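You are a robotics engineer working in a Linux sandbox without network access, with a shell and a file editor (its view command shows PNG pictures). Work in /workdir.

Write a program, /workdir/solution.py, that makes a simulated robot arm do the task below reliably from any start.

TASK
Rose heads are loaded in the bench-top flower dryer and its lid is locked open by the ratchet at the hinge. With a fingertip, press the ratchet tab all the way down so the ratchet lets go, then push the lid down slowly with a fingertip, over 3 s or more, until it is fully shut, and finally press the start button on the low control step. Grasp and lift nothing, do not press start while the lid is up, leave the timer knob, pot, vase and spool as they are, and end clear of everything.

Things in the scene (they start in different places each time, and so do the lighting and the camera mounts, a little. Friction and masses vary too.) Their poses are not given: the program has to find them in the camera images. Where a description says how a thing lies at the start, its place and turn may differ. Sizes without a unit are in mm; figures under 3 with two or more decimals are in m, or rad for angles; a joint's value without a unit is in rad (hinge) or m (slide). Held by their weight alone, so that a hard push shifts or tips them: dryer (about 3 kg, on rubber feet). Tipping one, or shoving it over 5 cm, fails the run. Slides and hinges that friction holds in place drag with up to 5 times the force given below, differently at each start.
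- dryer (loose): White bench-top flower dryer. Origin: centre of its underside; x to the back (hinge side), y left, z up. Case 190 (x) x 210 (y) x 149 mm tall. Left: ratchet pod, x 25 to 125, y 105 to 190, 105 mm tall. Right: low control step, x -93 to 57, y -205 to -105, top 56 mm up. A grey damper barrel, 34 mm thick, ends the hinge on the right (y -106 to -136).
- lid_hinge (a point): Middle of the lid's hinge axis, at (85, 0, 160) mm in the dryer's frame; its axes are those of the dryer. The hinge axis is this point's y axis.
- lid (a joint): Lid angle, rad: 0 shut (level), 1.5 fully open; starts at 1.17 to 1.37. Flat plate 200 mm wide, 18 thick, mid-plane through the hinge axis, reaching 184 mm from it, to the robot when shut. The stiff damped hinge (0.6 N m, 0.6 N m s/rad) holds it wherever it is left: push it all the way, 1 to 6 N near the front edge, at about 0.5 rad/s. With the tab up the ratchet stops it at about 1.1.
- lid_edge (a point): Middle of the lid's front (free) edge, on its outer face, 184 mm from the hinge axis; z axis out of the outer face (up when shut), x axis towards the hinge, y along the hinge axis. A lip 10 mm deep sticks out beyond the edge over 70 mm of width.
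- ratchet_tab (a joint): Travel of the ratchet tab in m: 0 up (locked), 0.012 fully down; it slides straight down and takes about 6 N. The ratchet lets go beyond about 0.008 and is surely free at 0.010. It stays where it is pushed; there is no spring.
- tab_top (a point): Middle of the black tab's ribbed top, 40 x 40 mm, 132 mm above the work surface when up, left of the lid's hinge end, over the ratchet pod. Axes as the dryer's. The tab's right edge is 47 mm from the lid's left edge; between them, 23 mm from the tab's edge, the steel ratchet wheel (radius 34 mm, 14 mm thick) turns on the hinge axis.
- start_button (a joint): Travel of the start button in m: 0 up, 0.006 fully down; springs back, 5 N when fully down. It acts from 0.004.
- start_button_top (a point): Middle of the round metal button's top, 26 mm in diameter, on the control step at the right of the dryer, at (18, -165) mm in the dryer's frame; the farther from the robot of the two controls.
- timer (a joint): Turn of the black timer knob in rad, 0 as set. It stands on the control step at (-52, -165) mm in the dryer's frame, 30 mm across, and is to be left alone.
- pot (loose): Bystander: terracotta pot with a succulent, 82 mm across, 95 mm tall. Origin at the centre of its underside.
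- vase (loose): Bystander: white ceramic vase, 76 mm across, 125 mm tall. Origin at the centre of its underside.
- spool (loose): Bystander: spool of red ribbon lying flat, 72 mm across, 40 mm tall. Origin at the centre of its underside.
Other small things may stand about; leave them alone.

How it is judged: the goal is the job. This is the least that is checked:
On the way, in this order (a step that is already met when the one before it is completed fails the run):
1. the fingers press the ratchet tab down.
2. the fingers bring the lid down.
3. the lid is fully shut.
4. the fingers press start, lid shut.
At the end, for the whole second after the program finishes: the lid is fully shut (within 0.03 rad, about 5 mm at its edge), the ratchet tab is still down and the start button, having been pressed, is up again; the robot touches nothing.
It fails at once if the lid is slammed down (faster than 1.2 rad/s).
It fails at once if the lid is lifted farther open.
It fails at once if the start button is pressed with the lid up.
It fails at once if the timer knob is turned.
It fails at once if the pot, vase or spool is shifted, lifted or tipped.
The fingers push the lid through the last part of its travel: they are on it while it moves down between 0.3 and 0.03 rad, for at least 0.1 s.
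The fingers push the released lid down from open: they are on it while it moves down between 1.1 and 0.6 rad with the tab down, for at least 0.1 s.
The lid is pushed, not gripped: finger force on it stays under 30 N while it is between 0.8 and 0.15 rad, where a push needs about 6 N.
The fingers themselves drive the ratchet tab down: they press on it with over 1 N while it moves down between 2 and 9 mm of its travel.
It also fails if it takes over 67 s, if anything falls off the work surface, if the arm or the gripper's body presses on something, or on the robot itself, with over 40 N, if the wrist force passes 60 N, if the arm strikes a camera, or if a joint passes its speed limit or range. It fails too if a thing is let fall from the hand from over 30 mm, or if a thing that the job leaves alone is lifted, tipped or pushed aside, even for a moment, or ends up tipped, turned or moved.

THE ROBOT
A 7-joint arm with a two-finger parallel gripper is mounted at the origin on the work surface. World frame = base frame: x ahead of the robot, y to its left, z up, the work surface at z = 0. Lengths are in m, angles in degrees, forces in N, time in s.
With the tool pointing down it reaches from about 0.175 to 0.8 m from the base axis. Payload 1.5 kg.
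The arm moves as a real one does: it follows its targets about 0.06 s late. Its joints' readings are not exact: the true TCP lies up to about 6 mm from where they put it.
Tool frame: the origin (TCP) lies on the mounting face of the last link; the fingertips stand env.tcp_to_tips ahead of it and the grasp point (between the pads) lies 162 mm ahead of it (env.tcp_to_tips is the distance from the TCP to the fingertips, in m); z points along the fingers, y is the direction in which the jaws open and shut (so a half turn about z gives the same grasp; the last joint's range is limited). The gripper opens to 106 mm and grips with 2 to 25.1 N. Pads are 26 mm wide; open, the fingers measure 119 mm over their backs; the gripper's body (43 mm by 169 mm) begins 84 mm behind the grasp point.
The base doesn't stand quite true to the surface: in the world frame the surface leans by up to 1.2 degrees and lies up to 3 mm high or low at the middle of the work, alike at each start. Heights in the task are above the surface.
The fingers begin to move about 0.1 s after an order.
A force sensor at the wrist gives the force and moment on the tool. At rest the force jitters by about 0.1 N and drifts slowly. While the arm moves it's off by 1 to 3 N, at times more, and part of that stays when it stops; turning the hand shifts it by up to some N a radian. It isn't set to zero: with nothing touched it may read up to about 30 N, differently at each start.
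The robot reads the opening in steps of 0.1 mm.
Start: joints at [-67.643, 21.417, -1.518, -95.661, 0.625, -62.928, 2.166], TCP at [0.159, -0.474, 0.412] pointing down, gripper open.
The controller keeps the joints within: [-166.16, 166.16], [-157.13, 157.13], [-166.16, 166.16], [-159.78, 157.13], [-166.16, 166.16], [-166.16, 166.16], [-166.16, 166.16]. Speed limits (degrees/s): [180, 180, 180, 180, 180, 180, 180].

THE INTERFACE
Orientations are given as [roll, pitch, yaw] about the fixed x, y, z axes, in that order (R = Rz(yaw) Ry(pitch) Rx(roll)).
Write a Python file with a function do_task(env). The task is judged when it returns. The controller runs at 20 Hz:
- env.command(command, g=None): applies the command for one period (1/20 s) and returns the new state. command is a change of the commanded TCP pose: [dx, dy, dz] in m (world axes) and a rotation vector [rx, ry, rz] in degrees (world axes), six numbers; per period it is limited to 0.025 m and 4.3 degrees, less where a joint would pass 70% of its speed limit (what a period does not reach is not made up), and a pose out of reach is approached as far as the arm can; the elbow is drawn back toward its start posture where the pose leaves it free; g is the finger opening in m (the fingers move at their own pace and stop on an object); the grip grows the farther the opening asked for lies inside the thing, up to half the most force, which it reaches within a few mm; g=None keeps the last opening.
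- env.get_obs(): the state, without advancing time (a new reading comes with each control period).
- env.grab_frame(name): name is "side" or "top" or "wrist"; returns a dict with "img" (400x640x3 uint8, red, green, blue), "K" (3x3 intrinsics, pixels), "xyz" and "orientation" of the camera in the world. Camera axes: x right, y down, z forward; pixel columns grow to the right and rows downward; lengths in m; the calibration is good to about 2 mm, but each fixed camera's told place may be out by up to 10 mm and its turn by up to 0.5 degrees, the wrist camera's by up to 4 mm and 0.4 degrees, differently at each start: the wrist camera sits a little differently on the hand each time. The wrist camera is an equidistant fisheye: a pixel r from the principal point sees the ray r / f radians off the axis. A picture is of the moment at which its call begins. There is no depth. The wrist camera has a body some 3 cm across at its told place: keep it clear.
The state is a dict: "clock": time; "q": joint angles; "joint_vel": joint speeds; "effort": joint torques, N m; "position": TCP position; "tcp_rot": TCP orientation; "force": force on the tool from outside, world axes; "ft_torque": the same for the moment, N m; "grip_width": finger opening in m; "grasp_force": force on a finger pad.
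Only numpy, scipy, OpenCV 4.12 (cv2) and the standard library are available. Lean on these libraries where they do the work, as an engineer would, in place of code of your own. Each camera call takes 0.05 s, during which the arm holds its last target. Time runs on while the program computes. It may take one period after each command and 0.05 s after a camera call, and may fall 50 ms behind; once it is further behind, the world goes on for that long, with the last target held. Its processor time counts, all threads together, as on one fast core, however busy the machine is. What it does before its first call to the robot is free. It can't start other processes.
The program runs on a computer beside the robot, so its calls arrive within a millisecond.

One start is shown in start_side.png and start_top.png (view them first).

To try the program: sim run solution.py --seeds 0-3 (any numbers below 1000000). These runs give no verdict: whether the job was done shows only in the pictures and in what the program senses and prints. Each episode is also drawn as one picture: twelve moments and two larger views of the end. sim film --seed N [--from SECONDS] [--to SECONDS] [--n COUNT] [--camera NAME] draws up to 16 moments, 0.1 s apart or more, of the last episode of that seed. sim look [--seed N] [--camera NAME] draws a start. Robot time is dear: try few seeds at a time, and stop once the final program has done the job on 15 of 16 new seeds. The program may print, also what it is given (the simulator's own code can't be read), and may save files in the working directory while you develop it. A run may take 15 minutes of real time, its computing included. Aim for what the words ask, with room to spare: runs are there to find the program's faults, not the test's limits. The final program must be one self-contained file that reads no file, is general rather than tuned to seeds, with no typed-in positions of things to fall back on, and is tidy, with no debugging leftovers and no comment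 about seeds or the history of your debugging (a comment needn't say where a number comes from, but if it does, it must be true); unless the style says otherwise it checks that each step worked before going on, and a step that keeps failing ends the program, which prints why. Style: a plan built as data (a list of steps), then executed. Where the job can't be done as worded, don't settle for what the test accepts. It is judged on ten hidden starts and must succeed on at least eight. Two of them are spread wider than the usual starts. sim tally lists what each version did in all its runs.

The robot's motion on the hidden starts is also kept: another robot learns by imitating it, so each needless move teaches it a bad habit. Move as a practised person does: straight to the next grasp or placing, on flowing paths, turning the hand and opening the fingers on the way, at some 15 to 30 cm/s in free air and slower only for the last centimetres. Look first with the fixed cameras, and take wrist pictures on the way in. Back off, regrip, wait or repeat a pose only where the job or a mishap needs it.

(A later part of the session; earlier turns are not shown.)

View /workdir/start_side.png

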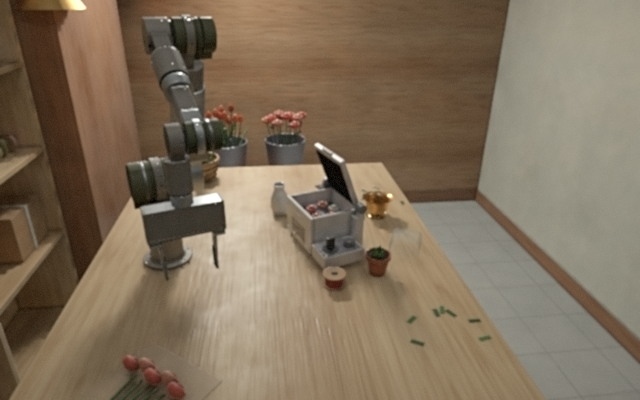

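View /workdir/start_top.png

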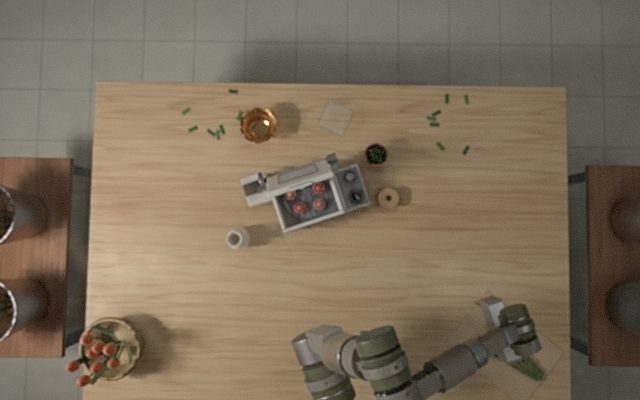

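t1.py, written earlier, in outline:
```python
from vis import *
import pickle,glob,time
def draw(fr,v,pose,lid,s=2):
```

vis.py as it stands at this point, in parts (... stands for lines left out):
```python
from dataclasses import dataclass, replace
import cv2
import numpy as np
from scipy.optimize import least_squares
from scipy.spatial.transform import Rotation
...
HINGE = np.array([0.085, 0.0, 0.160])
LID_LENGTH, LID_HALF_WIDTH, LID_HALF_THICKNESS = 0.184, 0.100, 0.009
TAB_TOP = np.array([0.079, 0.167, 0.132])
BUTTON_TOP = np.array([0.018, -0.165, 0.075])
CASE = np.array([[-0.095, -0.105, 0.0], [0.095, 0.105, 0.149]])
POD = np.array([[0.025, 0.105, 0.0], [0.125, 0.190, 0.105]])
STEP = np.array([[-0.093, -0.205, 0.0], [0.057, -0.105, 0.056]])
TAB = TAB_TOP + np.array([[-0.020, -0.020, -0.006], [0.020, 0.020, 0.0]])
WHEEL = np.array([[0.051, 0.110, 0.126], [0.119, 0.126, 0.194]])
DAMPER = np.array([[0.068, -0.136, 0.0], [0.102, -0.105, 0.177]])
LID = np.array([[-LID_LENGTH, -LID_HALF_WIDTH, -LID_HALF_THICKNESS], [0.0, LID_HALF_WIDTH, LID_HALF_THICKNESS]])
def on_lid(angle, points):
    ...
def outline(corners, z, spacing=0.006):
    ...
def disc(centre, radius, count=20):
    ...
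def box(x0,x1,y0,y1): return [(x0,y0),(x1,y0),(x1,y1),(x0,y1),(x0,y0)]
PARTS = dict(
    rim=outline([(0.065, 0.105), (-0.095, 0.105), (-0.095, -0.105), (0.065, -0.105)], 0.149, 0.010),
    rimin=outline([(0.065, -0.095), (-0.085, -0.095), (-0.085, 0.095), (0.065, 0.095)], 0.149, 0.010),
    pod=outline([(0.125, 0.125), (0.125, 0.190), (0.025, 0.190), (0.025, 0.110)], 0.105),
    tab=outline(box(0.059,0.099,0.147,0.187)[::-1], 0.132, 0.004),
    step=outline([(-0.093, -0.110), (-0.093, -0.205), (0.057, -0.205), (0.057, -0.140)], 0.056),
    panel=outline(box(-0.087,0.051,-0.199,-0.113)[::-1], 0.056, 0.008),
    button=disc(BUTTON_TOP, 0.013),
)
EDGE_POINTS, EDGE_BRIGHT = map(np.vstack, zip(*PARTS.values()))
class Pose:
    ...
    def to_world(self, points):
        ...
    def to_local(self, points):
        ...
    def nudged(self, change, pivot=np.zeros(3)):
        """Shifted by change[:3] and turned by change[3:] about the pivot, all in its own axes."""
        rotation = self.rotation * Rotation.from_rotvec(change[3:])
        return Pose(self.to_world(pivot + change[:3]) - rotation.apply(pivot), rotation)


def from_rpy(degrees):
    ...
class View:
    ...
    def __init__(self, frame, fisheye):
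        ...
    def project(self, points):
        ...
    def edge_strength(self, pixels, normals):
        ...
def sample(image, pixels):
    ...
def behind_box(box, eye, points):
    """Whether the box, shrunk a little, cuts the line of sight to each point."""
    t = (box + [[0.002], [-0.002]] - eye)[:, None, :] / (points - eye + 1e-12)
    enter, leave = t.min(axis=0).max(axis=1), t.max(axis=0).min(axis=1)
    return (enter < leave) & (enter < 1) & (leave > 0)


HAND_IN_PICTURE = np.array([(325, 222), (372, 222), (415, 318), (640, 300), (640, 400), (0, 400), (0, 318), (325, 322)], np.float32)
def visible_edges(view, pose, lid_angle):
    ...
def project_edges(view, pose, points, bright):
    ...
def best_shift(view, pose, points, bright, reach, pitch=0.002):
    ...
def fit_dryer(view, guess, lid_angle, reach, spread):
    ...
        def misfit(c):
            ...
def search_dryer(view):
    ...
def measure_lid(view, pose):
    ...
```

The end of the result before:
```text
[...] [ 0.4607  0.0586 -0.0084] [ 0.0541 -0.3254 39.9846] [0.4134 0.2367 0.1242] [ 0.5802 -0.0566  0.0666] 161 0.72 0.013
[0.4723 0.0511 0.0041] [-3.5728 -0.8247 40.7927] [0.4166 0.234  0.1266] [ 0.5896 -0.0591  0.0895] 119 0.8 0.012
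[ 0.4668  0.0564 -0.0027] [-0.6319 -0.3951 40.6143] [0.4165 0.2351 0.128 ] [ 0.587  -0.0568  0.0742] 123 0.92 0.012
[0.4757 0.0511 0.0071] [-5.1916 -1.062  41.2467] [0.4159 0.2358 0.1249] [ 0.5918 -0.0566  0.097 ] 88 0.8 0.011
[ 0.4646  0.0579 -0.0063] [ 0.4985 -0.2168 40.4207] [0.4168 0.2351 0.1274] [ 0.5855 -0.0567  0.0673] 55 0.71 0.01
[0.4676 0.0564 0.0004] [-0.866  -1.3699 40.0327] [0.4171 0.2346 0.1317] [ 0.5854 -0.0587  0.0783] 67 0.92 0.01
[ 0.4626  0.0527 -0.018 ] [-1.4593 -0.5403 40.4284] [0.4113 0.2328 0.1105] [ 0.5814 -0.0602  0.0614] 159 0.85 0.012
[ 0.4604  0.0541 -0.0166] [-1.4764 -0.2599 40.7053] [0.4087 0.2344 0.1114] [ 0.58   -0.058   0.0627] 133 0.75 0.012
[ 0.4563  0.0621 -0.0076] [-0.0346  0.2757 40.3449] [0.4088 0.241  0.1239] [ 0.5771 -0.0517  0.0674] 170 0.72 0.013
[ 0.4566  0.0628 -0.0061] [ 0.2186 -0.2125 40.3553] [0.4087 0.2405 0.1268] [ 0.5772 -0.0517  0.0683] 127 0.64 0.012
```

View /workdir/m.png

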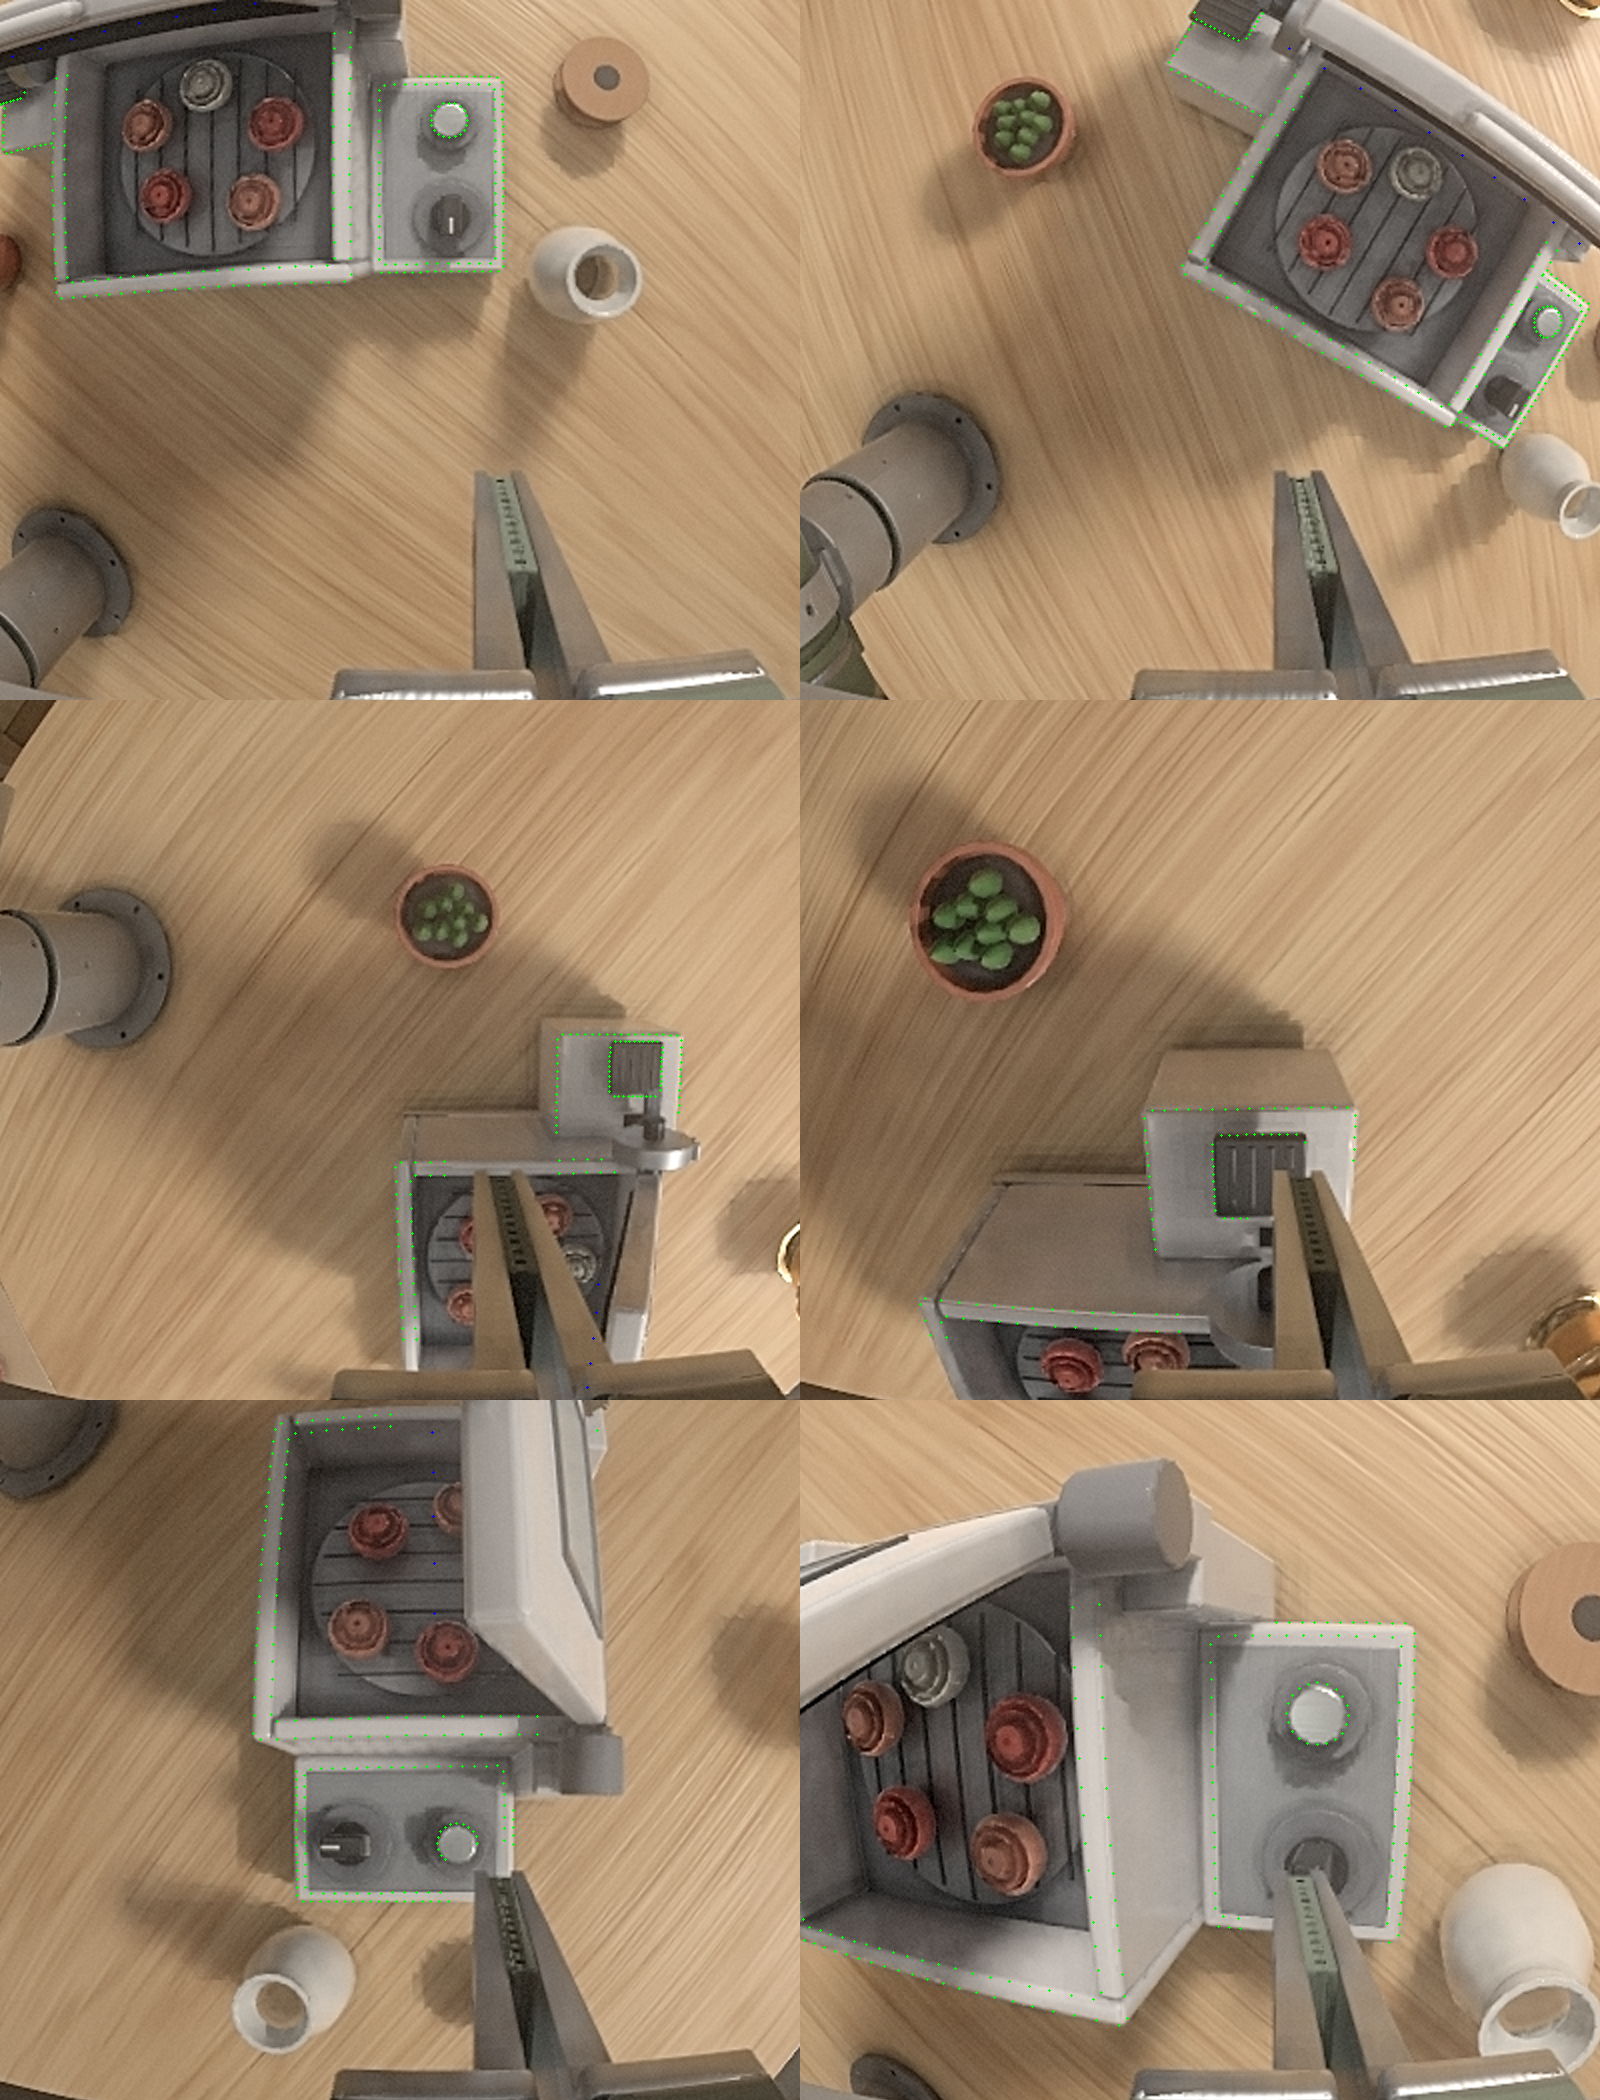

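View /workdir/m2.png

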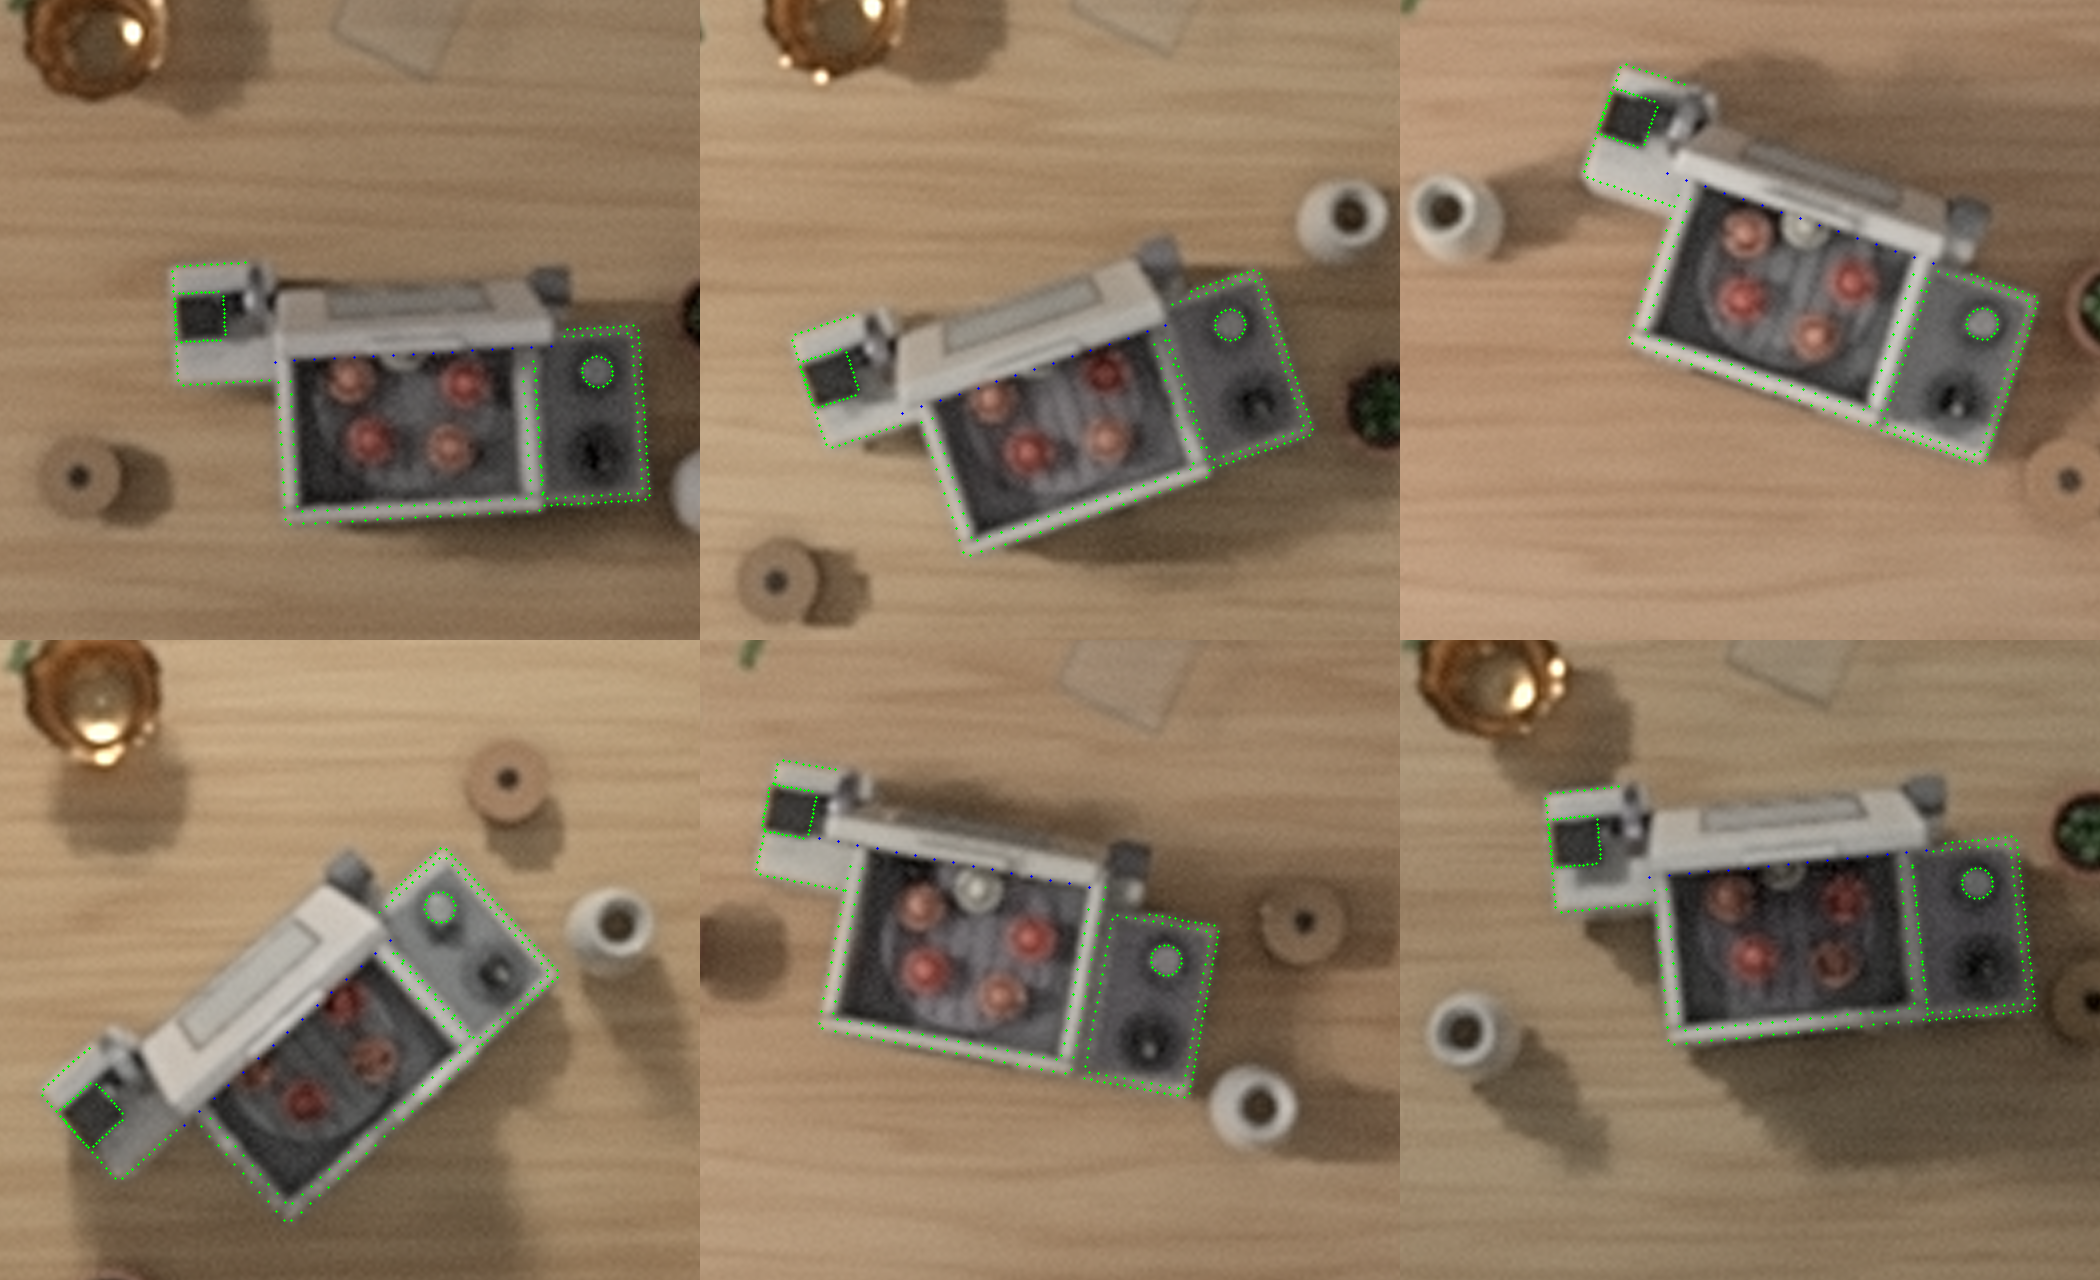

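```bash
cd /workdir; cat > ba.py <<'E'
from t1 import *
d=pickle.load(open(glob.glob('data/e_*')[0],'rb')); v,p0,lid=top(d['fr']['top'])
names=np.concatenate([[k]*len(p) for k,(p,b) in PARTS.items()])
seg=[n if n=='button' else n+str(tuple(np.round(b[:2]).astype(int).tolist())) for n,b in zip(names,EDGE_BRIGHT)]
U=sorted(set(seg)); sid=np.array([U.index(s) for s in seg])
obs=[]
for fr,o in d['pics']:
    v=View(fr,True); p,n,sh=fit_dryer(v,p0,lid,0.03,np.array([.02,.02,.004,.01,.01,.03]))
    s=np.where(visible_edges(v,p,lid))[0]; px,nr=project_edges(v,p,EDGE_POINTS[s],EDGE_BRIGHT[s]); off=np.arange(-3,3.1,.1)
    st=v.edge_strength(px[:,None]+off[:,None]*nr[:,None],nr); k=st.argmax(1); ok=(st.max(1)>.08)&(k>0)&(k<len(off)-1)
    obs.append((v,v.camera,v.K.copy(),s[ok],(px+off[k,None]*nr)[ok],nr[ok]))
def f(x):
    P=EDGE_POINTS+EDGE_BRIGHT*x[16:][sid,None]; P[names=='button',2]+=x[13]; P[names=='panel',2]+=x[14]; P[names=='tab',0]+=x[15]
    r=[]
    for v,c,K,s,t,n in obs:
        v.camera=c.nudged(x[6:12]); v.K=K.copy(); v.K[0,0]*=1+x[12]; v.K[1,1]*=1+x[12]
        r.append(((v.project(p0.nudged(x[:6]).to_world(P[s]))-t)*n).sum(1))
    return np.r_[np.concatenate(r),x[6:9]/.002,x[9:12]/.004,x[12]/.003,x[16:]/.001]
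r=least_squares(f,np.zeros(16+len(U)),loss='soft_l1',f_scale=.5,x_scale=.001); x=r.x
p=p0.nudged(x[:6]); print(p.position,p.rotation.as_euler('xyz',degrees=True),'cam',x[6:12],'f',x[12],'btn z,panel z,tab x',x[13:16],np.median(abs(r.fun)))
for u,o in zip(U,x[16:]): print(u,round(o*1e3,1))
fr,o=d['pics'][5]; T=Pose(o['position'],from_rpy(o['tcp_rot'])); v=View(fr,True); tp=T.to_world(np.array([[.013,-.0065,.1732],[.013,.0065,.1732]]))
print(v.project(tp)); v.camera=v.camera.nudged(x[6:12]); print(v.project(tp))
ims=[pickle.load(open(f,'rb'))['wrist']['img'][220:300,220:500,::-1] for f in sorted(glob.glob('data/s_*'))]
cv2.imwrite('m.png',cv2.resize(np.vstack(ims),None,fx=3,fy=3))
E
python3 ba.py
```

```text
top 0.74 [0.448 0.084 0.   ] [ 0.4534  0.0834 -0.0068] [ 0.1894  0.0601 40.8316] 201 0.72 1.19 0.088 0.102
[ 0.4611  0.06   -0.0043] [-0.1623  0.163  40.0192] cam [ 0.0036  0.0012 -0.0005  0.0095 -0.002   0.0051] f 0.0009474728575135484 btn z,panel z,tab x [0.0035 0.0023 0.0015] 0.3794139783870488
button 1.3
panel(-1, 0) -4.4
panel(0, -1) -1.8
panel(0, 1) -2.5
panel(1, 0) -4.5
pod(-1, 0) -2.7
pod(0, -1) 4.3
pod(1, 0) 2.6
rim(0, -1) 2.1
rim(0, 1) -0.8
rim(1, 0) 1.1
rimin(-1, 0) -2.0
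rimin(0, -1) -0.5
rimin(0, 1) -3.2
step(-1, 0) 0.4
step(0, 1) 1.1
step(1, 0) 1.3
tab(-1, 0) -0.3
tab(0, -1) 1.7
tab(0, 1) -1.7
tab(1, 0) -0.3
[[342.666  232.0883]
 [367.0835 231.8724]]
[[336.5572 232.6967]
 [361.0302 232.3884]]
```

```bash
cd /workdir; cat > solution.py <<'E'
"""Release the flower dryer's ratchet, push its lid shut and press start, all with the closed fingertips.

The top camera finds the dryer; wrist pictures taken on the way refine its pose. The job is a list
of steps written in the dryer's frame (build_plan), and each contact is checked by force and travel.
Lengths are in m, forces in N, lid angles in rad and the hand's turn in degrees.
"""
from dataclasses import dataclass

import cv2
import numpy as np
from scipy.interpolate import BSpline
from scipy.optimize import least_squares
from scipy.spatial.transform import Rotation

# ---------------------------------------------------------------- the dryer, in its own frame

HINGE = np.array([0.085, 0.0, 0.160])
TAB_TOP = np.array([0.080, 0.167, 0.132])
BUTTON_TOP = np.array([0.018, -0.165, 0.078])

# Boxes, as their lowest and highest corners. The lid's is in the lid's frame, with the origin on the hinge.
CASE = np.array([[-0.095, -0.105, 0.0], [0.095, 0.105, 0.149]])
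POD = np.array([[0.025, 0.105, 0.0], [0.125, 0.190, 0.105]])
STEP = np.array([[-0.093, -0.205, 0.0], [0.057, -0.105, 0.056]])
TAB = TAB_TOP + np.array([[-0.020, -0.020, -0.006], [0.020, 0.020, 0.0]])
WHEEL = np.array([[0.051, 0.110, 0.126], [0.119, 0.126, 0.194]])
DAMPER = np.array([[0.068, -0.136, 0.0], [0.102, -0.105, 0.177]])
LID = np.array([[-0.184, -0.100, -0.009], [0.0, 0.100, 0.009]])

UP = np.array([0.0, 0.0, 1.0])


class StepFailed(Exception):
    pass


@dataclass(frozen=True)
class Pose:
    position: np.ndarray
    rotation: Rotation

    def outward(self, points):
        """From this frame into its parent."""
        return self.position + self.rotation.apply(points)

    def inward(self, points):
        """From the parent frame into this one."""
        return self.rotation.apply(points - self.position, inverse=True)

    def nudged(self, change, pivot=np.zeros(3)):
        """Shifted by change[:3] and turned by change[3:] about the pivot, all in its own axes."""
        rotation = self.rotation * Rotation.from_rotvec(change[3:])
        return Pose(self.outward(pivot + change[:3]) - rotation.apply(pivot), rotation)

    def toward(self, other, share):
        change = np.r_[self.inward(other.position), (self.rotation.inv() * other.rotation).as_rotvec()]
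        return self.nudged(share * change)


def from_rpy(degrees):
    return Rotation.from_euler("xyz", degrees, degrees=True)


def lid_frame(angle):
    return Pose(HINGE, Rotation.from_euler("y", angle))


# ---------------------------------------------------------------- seeing

def outline(corners, z, spacing):
    """Samples along a level polyline, and unit vectors to its left, which is the whiter side."""
    points, whiter = [], []
    for a, b in zip(np.array(corners[:-1]), np.array(corners[1:])):
        length = np.linalg.norm(b - a)
        along = (b - a) / length
        for s in np.linspace(0.004, length - 0.004, round(length / spacing)):
            points.append([*(a + s * along), z])
            whiter.append([-along[1], along[0], 0.0])
    return np.array(points), np.array(whiter)


def dark_rectangle(x0, x1, y0, y1, z, spacing):
    return outline([(x0, y0), (x0, y1), (x1, y1), (x1, y0), (x0, y0)], z, spacing)


def white_disc(centre, radius):
    turn = np.linspace(0, 2 * np.pi, 20, endpoint=False)
    spokes = np.c_[np.cos(turn), np.sin(turn), np.zeros_like(turn)]
    return centre + radius * spokes, -spokes


# The edges as they show in pictures: case rim (outside, inside), pod, step, control panel, tab, button.
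EDGE_POINTS, EDGE_WHITER = map(np.vstack, zip(
    outline([(0.065, 0.1045), (-0.094, 0.1045), (-0.094, -0.1045), (0.065, -0.1045)], 0.149, 0.010),
    outline([(0.065, -0.093), (-0.083, -0.093), (-0.083, 0.093), (0.065, 0.093)], 0.149, 0.010),
    outline([(0.1225, 0.125), (0.1225, 0.187), (0.0275, 0.187), (0.0275, 0.110)], 0.105, 0.006),
    outline([(-0.092, -0.110), (-0.092, -0.204), (0.056, -0.204), (0.056, -0.140)], 0.056, 0.006),
    dark_rectangle(-0.0825, 0.0465, -0.197, -0.1155, 0.058, 0.008),
    dark_rectangle(*TAB[:, 0], *TAB[:, 1], TAB_TOP[2], 0.004),
    white_disc(BUTTON_TOP, 0.012),
))

# The part of the wrist picture that the closed fingers and the gripper's body may cover.
HAND_IN_PICTURE = np.float32([(325, 222), (378, 222), (420, 318), (640, 300), (640, 400), (0, 400), (0, 318), (325, 322)])


def sample(image, pixels):
    return cv2.remap(image, pixels.astype(np.float32), None, cv2.INTER_LINEAR, borderMode=cv2.BORDER_REPLICATE)


class View:
    """One picture with its camera. Log colour ratios make it indifferent to the light's strength."""

    def __init__(self, frame, on_wrist):
        self.on_wrist = on_wrist
        self.camera = Pose(np.array(frame["xyz"]), from_rpy(frame["orientation"]))
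        self.K = np.array(frame["K"])
        log = np.log(cv2.GaussianBlur(frame["img"].astype(np.float32), (0, 0), 0.8) + 12)
        self.warmth = log[..., 0] - log[..., 2]
        self.whiteness = log[..., 2] - self.warmth

    def project(self, points):
        c = self.camera.inward(points)
        off_axis = np.hypot(c[:, 0], c[:, 1]) + 1e-9
        scale = np.arctan2(off_axis, c[:, 2]) / off_axis if self.on_wrist else 1 / c[:, 2]
        return c[:, :2] * scale[:, None] * np.diag(self.K)[:2] + self.K[:2, 2]

    def edge_strength(self, pixels, normals):
        """Rise in whiteness along each edge's normal; pixels has the shape (edges, samples, 2)."""
        return sample(self.whiteness, pixels + normals[:, None]) - sample(self.whiteness, pixels - normals[:, None])


def behind_box(box, eye, points):
    """Whether the box, shrunk a little, cuts the line of sight to each point."""
    t = (box + [[0.003], [-0.003]] - eye)[:, None, :] / (points - eye + 1e-12)
    enter, leave = t.min(axis=0).max(axis=1), t.max(axis=0).min(axis=1)
    return (enter < leave) & (enter < 1) & (leave > 0)


def visible_edges(view, pose, lid_angle):
    eye, lid = pose.inward(view.camera.position), lid_frame(lid_angle)
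    hidden = np.any([behind_box(box, eye, EDGE_POINTS) for box in (CASE, POD, TAB, WHEEL, DAMPER)], axis=0)
    hidden |= behind_box(LID + [[-0.012], [0.012]], lid.inward(eye), lid.inward(EDGE_POINTS))
    pixels = view.project(pose.outward(EDGE_POINTS))
    hidden |= np.any((pixels < 5) | (pixels > np.array(view.warmth.shape[::-1]) - 5), axis=1)
    if view.on_wrist:
        hidden |= np.array([cv2.pointPolygonTest(HAND_IN_PICTURE, tuple(p), False) >= 0 for p in pixels])
    return ~hidden


def project_edges(view, pose, points, whiter):
    """Pixels of edge samples, and the unit normals there that point to the whiter side."""
    pixels = view.project(pose.outward(points))
    along = view.project(pose.outward(points + 1e-3 * np.cross(whiter, UP))) - pixels
    across = view.project(pose.outward(points + 1e-3 * whiter)) - pixels
    normals = along[:, ::-1] * [1, -1] / np.linalg.norm(along, axis=1, keepdims=True)
    return pixels, normals * np.sign(np.sum(normals * across, axis=1, keepdims=True))


def best_shift(view, pose, points, whiter, reach):
    """The level shift of the model, within reach, that lays it on the most edges."""
    pixels, normals = project_edges(view, pose, points, whiter)
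    steps = np.arange(-reach, reach + 1e-6, 0.002)
    shifts = np.dstack(np.meshgrid(steps, steps)).reshape(-1, 2)
    per_mm = np.stack([view.project(pose.outward(points + 1e-3 * axis)) - pixels for axis in np.eye(3)[:2]], axis=1)
    strength = view.edge_strength(pixels[:, None] + 1e3 * shifts @ per_mm, normals)
    return shifts[np.argmax(np.tanh(strength / 0.2).sum(axis=0))]


def fit_dryer(view, guess, lid_angle, reach):
    """The pose that lays the model's edges on the picture's, or None if too few of them agree."""
    seen = visible_edges(view, guess, lid_angle)
    if seen.sum() < 50:
        return None
    points, whiter = EDGE_POINTS[seen], EDGE_WHITER[seen]
    pivot = points.mean(axis=0)
    leeway = np.array([0.02, 0.02, 0.002, 0.002, 0.002, 0.01] if view.on_wrist else [0.02, 0.02, 3e-4, 1e-3, 1e-3, 0.05])
    change = np.r_[best_shift(view, guess, points, whiter, reach), np.zeros(4)]
    for window in (4, 3, 2):
        pixels, normals = project_edges(view, guess.nudged(change, pivot), points, whiter)
        offsets = np.arange(-window, window + 0.1, 0.25)
        strength = view.edge_strength(pixels[:, None] + offsets[:, None] * normals[:, None], normals)
        peak = strength.argmax(axis=1)
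        found = (strength.max(axis=1) > 0.06) & (peak > 0) & (peak < len(offsets) - 1)
        targets = pixels + offsets[peak, None] * normals

        def misfit(trial):
            gaps = np.sum((view.project(guess.nudged(trial, pivot).outward(points)) - targets) * normals, axis=1)
            return np.r_[gaps[found], (trial / leeway) * np.hypot(1, trial / leeway)]

        result = least_squares(misfit, change, loss="soft_l1", f_scale=0.7, x_scale=leeway, max_nfev=5)
        change = result.x
    agreeing = np.sum(np.abs(result.fun[:-6]) < 1.2) / len(points)
    return guess.nudged(change, pivot) if agreeing > 0.45 else None


def search_dryer(view):
    """Rough pose: the dryer's grey footprint against the warm wood, tried at all places and turns."""
    cell, height = 0.006, 0.12
    grid = np.dstack(np.meshgrid(np.arange(0.1, 0.95, cell), np.arange(-0.6, 0.6, cell), [height], indexing="ij"))
    warmth = sample(view.warmth, view.project(grid.reshape(-1, 3)).reshape(*grid.shape[:2], 2))
    grey = np.clip((np.median(warmth) - warmth) / 0.28, 0, 1)
    steps = np.arange(-44, 45) * cell
    patch = np.dstack(np.meshgrid(steps, steps, [0.0], indexing="ij")).reshape(-1, 3)
    candidates = []
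    for yaw in range(-90, 91, 3):
        turn = from_rpy([0, 0, yaw])
        local = turn.apply(patch, inverse=True)[:, :2]
        inside = np.any([np.all((local > box[0, :2]) & (local < box[1, :2]), axis=1) for box in (CASE, POD, STEP)], axis=0)
        inside = inside.reshape(len(steps), -1).astype(np.float32)
        around = cv2.dilate(inside, np.ones((9, 9))) - inside
        _, score, _, (j, i) = cv2.minMaxLoc(cv2.filter2D(grey, -1, inside / inside.sum() - around / around.sum()))
        candidates.append((score, Pose(grid[i, j] * [1, 1, 0], turn)))
    return max(candidates, key=lambda candidate: candidate[0])[1]


def measure_lid(view, pose):
    """The angle at which the open lid's white front edge borders the dark inside of the case."""
    angles = np.arange(1.05, 1.5, 0.01)
    edge = np.array([(LID[0, 0], y, LID[0, 2]) for y in np.linspace(-0.085, 0.085, 30)])
    pixels = np.stack([view.project(pose.outward(lid_frame(angle).outward(edge))) for angle in angles], axis=1)
    normals = pixels[:, -1] - pixels[:, 0]
    normals /= np.linalg.norm(normals, axis=1, keepdims=True)
    return angles[np.argmax(view.edge_strength(pixels, normals).sum(axis=0))]


def find_dryer(env):
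    """The dryer's pose and its lid's angle, from the top camera."""
    for _ in range(3):
        view = View(env.grab_frame("top"), on_wrist=False)
        pose = fit_dryer(view, search_dryer(view), lid_angle=1.2, reach=0.02)
        if pose is not None:
            return pose, measure_lid(view, pose)
    raise StepFailed("the top camera does not show the dryer")


# ---------------------------------------------------------------- moving

PERIOD = 0.05
MAX_SHIFT, MAX_TURN = 0.024, 4.2                 # per period
SPEED, TURN_RATE, ACCELERATION = 0.28, 70.0, 0.7
SHOULDER = np.array([0.0, 0.0, 0.287])
WRIST_TO_TCP = 0.140
WRIST_REACH = 0.795                              # from the shoulder; farther out the elbow is nearly straight


def limited(vector, most):
    return vector * min(1.0, most / (np.linalg.norm(vector) + 1e-12))


class Robot:
    """The arm, steered by a goal in the dryer's frame: the fingertips' (x, y, z) and the hand's turn."""

    def __init__(self, env, dryer, lid_angle):
        self.env = env
        self.dryer = dryer              # latest estimate
        self.frame = dryer              # follows the estimate smoothly; goals are given in it
        self.lid_angle = lid_angle
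        self.state = env.get_obs()
        self.commanded = self.hand()
        turn = (dryer.rotation.inv() * self.commanded.rotation).as_euler("xyz", degrees=True)[2]
        self.goal = np.r_[self.tip(), turn]

    def hand(self):
        return Pose(np.array(self.state["position"]), from_rpy(self.state["tcp_rot"]))

    def tip(self):
        return self.frame.inward(self.hand().outward(self.env.tcp_to_tips * UP))

    def force(self):
        return self.frame.rotation.apply(np.array(self.state["force"]), inverse=True)

    def hand_for(self, goal):
        """The hand points down, leaning back to the base only as far as the arm's reach demands."""
        tip = self.frame.outward(goal[:3])
        upright = self.frame.rotation * from_rpy([180, 0, goal[3]])
        axis = np.cross(tip, UP) / np.hypot(tip[0], tip[1])
        leans = np.radians(np.arange(0, 30, 0.1))
        rotations = Rotation.from_rotvec(np.outer(leans, axis)) * upright
        wrists = tip - rotations.apply((self.env.tcp_to_tips + WRIST_TO_TCP) * UP)
        reachable = np.flatnonzero(np.linalg.norm(wrists - SHOULDER, axis=1) < WRIST_REACH)
        if not len(reachable):
            raise StepFailed("the dryer is out of reach")
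        rotation = rotations[int(reachable[0])]
        return Pose(tip - rotation.apply(self.env.tcp_to_tips * UP), rotation)

    def move(self, goal):
        """One control period toward the goal, with the fingers closed."""
        self.goal = np.array(goal)
        self.frame = self.frame.toward(self.dryer, 0.25)
        wanted = self.hand_for(self.goal)
        shift = limited(wanted.position - self.commanded.position, MAX_SHIFT)
        turn = limited((wanted.rotation * self.commanded.rotation.inv()).as_rotvec(degrees=True), MAX_TURN)
        self.state = self.env.command(np.r_[shift, turn], 0.0)
        self.commanded = Pose(self.commanded.position + shift, Rotation.from_rotvec(turn, degrees=True) * self.commanded.rotation)

    def look(self):
        """Refine the dryer's pose from a wrist picture; returns whether that worked."""
        pose = fit_dryer(View(self.env.grab_frame("wrist"), on_wrist=True), self.dryer, self.lid_angle, reach=0.036)
        if pose is not None:
            self.dryer = pose
        return pose is not None


def timed_path(corners, start_speed, end_speed):
    """A smooth path that cuts the inner corners, as goals and the times at which to pass them."""
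    degree = min(3, len(corners) - 1)
    knots = np.r_[np.zeros(degree), np.linspace(0, 1, len(corners) - degree + 1), np.ones(degree)]
    goals = BSpline(knots, np.array(corners), degree)(np.linspace(0, 1, 200))
    steps = np.diff(goals, axis=0)
    lengths = np.linalg.norm(steps[:, :3], axis=1) + 1e-9
    bends = np.linalg.norm(np.diff(steps[:, :3] / lengths[:, None], axis=0), axis=1) / lengths[1:]
    inner = np.minimum(np.sqrt(ACCELERATION / (bends + 1e-9)), TURN_RATE * lengths[1:] / (np.abs(steps[1:, 3]) + 1e-9))
    speeds = np.r_[start_speed, np.minimum(inner, SPEED), end_speed]
    for i, length in enumerate(lengths):
        speeds[i + 1] = min(speeds[i + 1], np.sqrt(speeds[i] ** 2 + 2 * ACCELERATION * length))
    for i, length in reversed(list(enumerate(lengths))):
        speeds[i] = min(speeds[i], np.sqrt(speeds[i + 1] ** 2 + 2 * ACCELERATION * length))
    return goals, np.r_[0, np.cumsum(2 * lengths / (speeds[:-1] + speeds[1:]))]


# ---------------------------------------------------------------- the steps

@dataclass
class Travel:
    """Leave along the given offset and flow through free air past the corners."""
    name: str
    leave: np.ndarray
    corners: list
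    end_speed: float = 0.0
    looks: tuple = ()       # distances from the path's end at which to take wrist pictures

    def run(self, robot):
        goals, times = timed_path([robot.goal, robot.goal + np.r_[self.leave, 0], *self.corners], 0.0, self.end_speed)
        to_go = np.linalg.norm(goals[:, :3] - goals[-1, :3], axis=1)
        look_times = [times[np.argmax(to_go < distance)] for distance in self.looks]
        seen, t = not self.looks, 0.0
        while t < times[-1]:
            t += PERIOD
            # The arm holds its target during a picture, so that target is set half a period ahead.
            looking = bool(look_times) and t >= look_times[0]
            robot.move([np.interp(t + looking * PERIOD / 2, times, column) for column in goals.T])
            if looking:
                look_times.pop(0)
                seen |= robot.look()
                t += PERIOD
        if not seen:
            raise StepFailed("the wrist camera does not show the dryer")


@dataclass
class Press:
    name: str
    top: np.ndarray
    travel: float
    force: float

    def run(self, robot):
        rest = []
        for _ in range(4):
            robot.move(robot.goal - np.r_[0.015 * PERIOD * UP, 0])
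            rest.append(robot.force()[2])
        while robot.force()[2] - np.median(rest) < self.force and robot.goal[2] > self.top[2] - self.travel - 0.012:
            robot.move(robot.goal - np.r_[0.015 * PERIOD * UP, 0])


PUSH_RADIUS = 0.165
TIP_HALF_THICKNESS = 0.0065


def tip_on_lid(angle):
    return lid_frame(angle).outward([-PUSH_RADIUS, 0, LID[1, 2]]) + [TIP_HALF_THICKNESS, 0, 0]


@dataclass
class PushLid:
    name: str
    start: float

    def run(self, robot):
        angle, history = self.start, []
        while angle > -0.06:
            angle -= PERIOD * np.interp(angle, [0.04, 0.15], [0.08, 0.35])
            robot.move(np.r_[tip_on_lid(angle), robot.goal[3]])
            if angle > 0.06:
                history.append(robot.force()[2])
            elif robot.force()[2] > np.median(history[-6:]) + 8:
                break
        robot.lid_angle = 0.0


def build_plan(start, lid_angle):
    square, skew = 90.0, 75.0
    behind = lid_angle + 0.14

    def at(point, turn, dx=0.0, dy=0.0, dz=0.0):
        return np.r_[np.add(point, [dx, dy, dz]), turn]

    front = np.array([-0.13, -0.02, 0.29])
    return [
        Travel("go to the ratchet tab", 0.1 * (front - start[:3]),
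               [at(front, start[3] + 0.75 * (square - start[3])), at(TAB_TOP, square, dx=-0.11, dy=0.01, dz=0.16), at(TAB_TOP, square, dz=0.13),
                at(TAB_TOP, square, dz=0.06), at(TAB_TOP, square, dz=0.012)],
               end_speed=0.02, looks=(0.36, 0.22, 0.13)),
        Press("press the ratchet tab down", TAB_TOP, 0.012, 25),
        Travel("go behind the lid", 0.08 * UP,
               [at(tip_on_lid(behind), square, dx=0.03, dy=0.18, dz=-0.01), at(tip_on_lid(behind), square, dx=0.035, dy=0.06),
                at(tip_on_lid(behind), square, dx=0.03), at(tip_on_lid(behind), square)], end_speed=0.055),
        PushLid("push the lid shut", behind),
        Travel("go to the start button", 0.045 * UP,
               [at(BUTTON_TOP, skew, dx=-0.03, dy=0.05, dz=0.145), at(BUTTON_TOP, skew, dz=0.135), at(BUTTON_TOP, skew, dz=0.06), at(BUTTON_TOP, skew, dz=0.012)],
               end_speed=0.02, looks=(0.135, 0.09)),
        Press("press the start button", BUTTON_TOP, 0.006, 12),
        Travel("withdraw", 0.05 * UP, [at(BUTTON_TOP, skew, dz=0.13)]),
    ]


def do_task(env):
    doing = "find the dryer"
    try:
        robot = Robot(env, *find_dryer(env))
        for step in build_plan(robot.goal, robot.lid_angle):
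            doing = step.name
            step.run(robot)
    except StepFailed as reason:
        print(f"Stopped: could not {doing}: {reason}")
E
cat > wrap.txt <<'E'


import pickle, time, os
_task = do_task
_LOG = dict(rows=[], frames=[], fits=[])
_cur = ['']
_move = Robot.move
def _m(self, goal):
    _move(self, goal); _LOG['rows'].append((_cur[0], self.state['clock'], self.goal.copy(), self.tip(), self.force(), np.array(self.state['q'])))
Robot.move = _m
_fit = fit_dryer
def fit_dryer(view, guess, lid_angle, reach):
    p = _fit(view, guess, lid_angle, reach)
    _LOG['fits'].append((guess.position, guess.rotation.as_quat(), lid_angle, None if p is None else (p.position, p.rotation.as_quat())))
    print('  fit', None if p is None else (p.position.round(4), p.rotation.as_euler('xyz', degrees=True).round(1), 'd(tab,btn)mm', (1e3*(p.outward(TAB_TOP)-guess.outward(TAB_TOP))).round(1), (1e3*(p.outward(BUTTON_TOP)-guess.outward(BUTTON_TOP))).round(1)), round(lid_angle,2))
    return p
for _c in (Travel, Press, PushLid):
    def _r(self, robot, f=_c.run):
        _cur[0] = self.name; return f(self, robot)
    _c.run = _r
class _E:
    def __init__(s, e): s.e = e; s.tcp_to_tips = e.tcp_to_tips; s.command = e.command; s.get_obs = e.get_obs
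    def grab_frame(s, n):
        f = s.e.grab_frame(n); _LOG['frames'].append((n, f)); return f
def do_task(env):
    try: _task(_E(env))
    finally:
        n = 'data/r_%d_%d.pkl' % (time.time(), int(abs(_LOG['frames'][0][1]['xyz'][0])*1e5)); pickle.dump(_LOG, open(n, 'wb')); print(n)
E
cat > dry.py <<'E'
from solution import *
np.set_printoptions(suppress=True,precision=3,linewidth=160)
def clear(g,lid):
    Rm=from_rpy([180,0,g[3]]); pts=[]
    G=lambda xs,ys,zs:np.dstack(np.meshgrid(xs,ys,zs)).reshape(-1,3) if 0 else np.array(np.meshgrid(xs,ys,zs)).reshape(3,-1).T
    parts=dict(fing=G([-.013,.013],[-.008,.008],np.linspace(-.09,0,10)),body=G([-.022,.022],np.linspace(-.085,.085,12),[-.17,-.13,-.095]),cam=G([.054,.084],[-.033,-.003],[-.168,-.138]))
    out={}
    for k,p in parts.items():
        P=g[:3]+Rm.apply(p); db=lambda b,P:np.linalg.norm(np.maximum(0,np.maximum(b[0]-P,P-b[1])),axis=1).min()
        out[k]=(min(db(b,P) for b in (CASE,WHEEL,DAMPER)),db(LID+[[-.01,0,0],[0,0,0]],lid_frame(lid).inward(P)))
    return np.array(list(out.values())).ravel()
for x,y,yaw,lid in [(.57,0,-40,1.17),(.45,-.2,-45,1.17),(.44,.17,58,1.17),(.62,.05,15,1.37),(.4,-.15,15,1.2)]:
    D=Pose(np.array([x,y,0]),from_rpy([0,0,yaw])); g=np.r_[D.inward(np.array([.159,-.474,.238])),-71.5-yaw]; print(x,y,yaw)
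    for s in build_plan(g,lid):
        if isinstance(s,Travel):
            G,T=timed_path([g,g+np.r_[s.leave,0],*s.corners],0,s.end_speed); g=G[-1]
            W=D.outward(G[:,:3]); print('  ',s.name,T[-1].round(2),np.min([clear(q,lid) for q in G[::2]],0),'r',np.hypot(*W[:,:2].T).min().round(2),'wr',np.linalg.norm(W+[0,0,.313-.287],axis=1).max().round(3))
        elif isinstance(s,Press): g=np.r_[s.top-s.travel*UP,g[3]]
        else: g=np.r_[tip_on_lid(0),g[3]]; lid=0
E
python3 dry.py
```

```text
0.57 0 -40
   go to the ratchet tab 4.05 [0.028 0.037 0.052 0.041 0.131 0.08 ] r 0.38 wr 0.782
   go behind the lid 1.73 [0.028 0.023 0.028 0.045 0.115 0.118] r 0.62 wr 0.803
   go to the start button 1.66 [0.02  0.    0.022 0.028 0.065 0.061] r 0.49 wr 0.559
   withdraw 0.89 [0.043 0.05  0.019 0.022 0.05  0.041] r 0.5 wr 0.55
0.45 -0.2 -45
   go to the ratchet tab 3.25 [0.028 0.037 0.052 0.041 0.131 0.069] r 0.38 wr 0.684
   go behind the lid 1.73 [0.028 0.023 0.028 0.045 0.115 0.118] r 0.55 wr 0.714
   go to the start button 1.66 [0.02  0.    0.022 0.028 0.065 0.061] r 0.42 wr 0.524
   withdraw 0.89 [0.043 0.05  0.019 0.022 0.05  0.041] r 0.48 wr 0.532
0.44 0.17 58
   go to the ratchet tab 4.32 [0.028 0.037 0.052 0.041 0.131 0.113] r 0.32 wr 0.565
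   go behind the lid 1.73 [0.028 0.023 0.028 0.045 0.115 0.118] r 0.47 wr 0.636
   go to the start button 1.66 [0.02  0.    0.022 0.028 0.065 0.061] r 0.42 wr 0.629
   withdraw 0.89 [0.043 0.05  0.019 0.022 0.05  0.041] r 0.6 wr 0.642
0.62 0.05 15
   go to the ratchet tab 3.97 [0.028 0.054 0.052 0.031 0.131 0.121] r 0.4 wr 0.733
   go behind the lid 1.75 [0.028 0.023 0.028 0.044 0.115 0.111] r 0.69 wr 0.817
   go to the start button 1.66 [0.02  0.    0.022 0.028 0.065 0.061] r 0.55 wr 0.716
   withdraw 0.89 [0.043 0.05  0.019 0.022 0.05  0.041] r 0.69 wr 0.727
0.4 -0.15 15
   go to the ratchet tab 3.67 [0.028 0.04  0.052 0.039 0.131 0.107] r 0.32 wr 0.565
   go behind the lid 1.73 [0.028 0.023 0.028 0.045 0.115 0.117] r 0.44 wr 0.605
   go to the start button 1.66 [0.02  0.    0.022 0.028 0.065 0.061] r 0.37 wr 0.586
   withdraw 0.89 [0.043 0.05  0.019 0.022 0.05  0.041] r 0.55 wr 0.599
```

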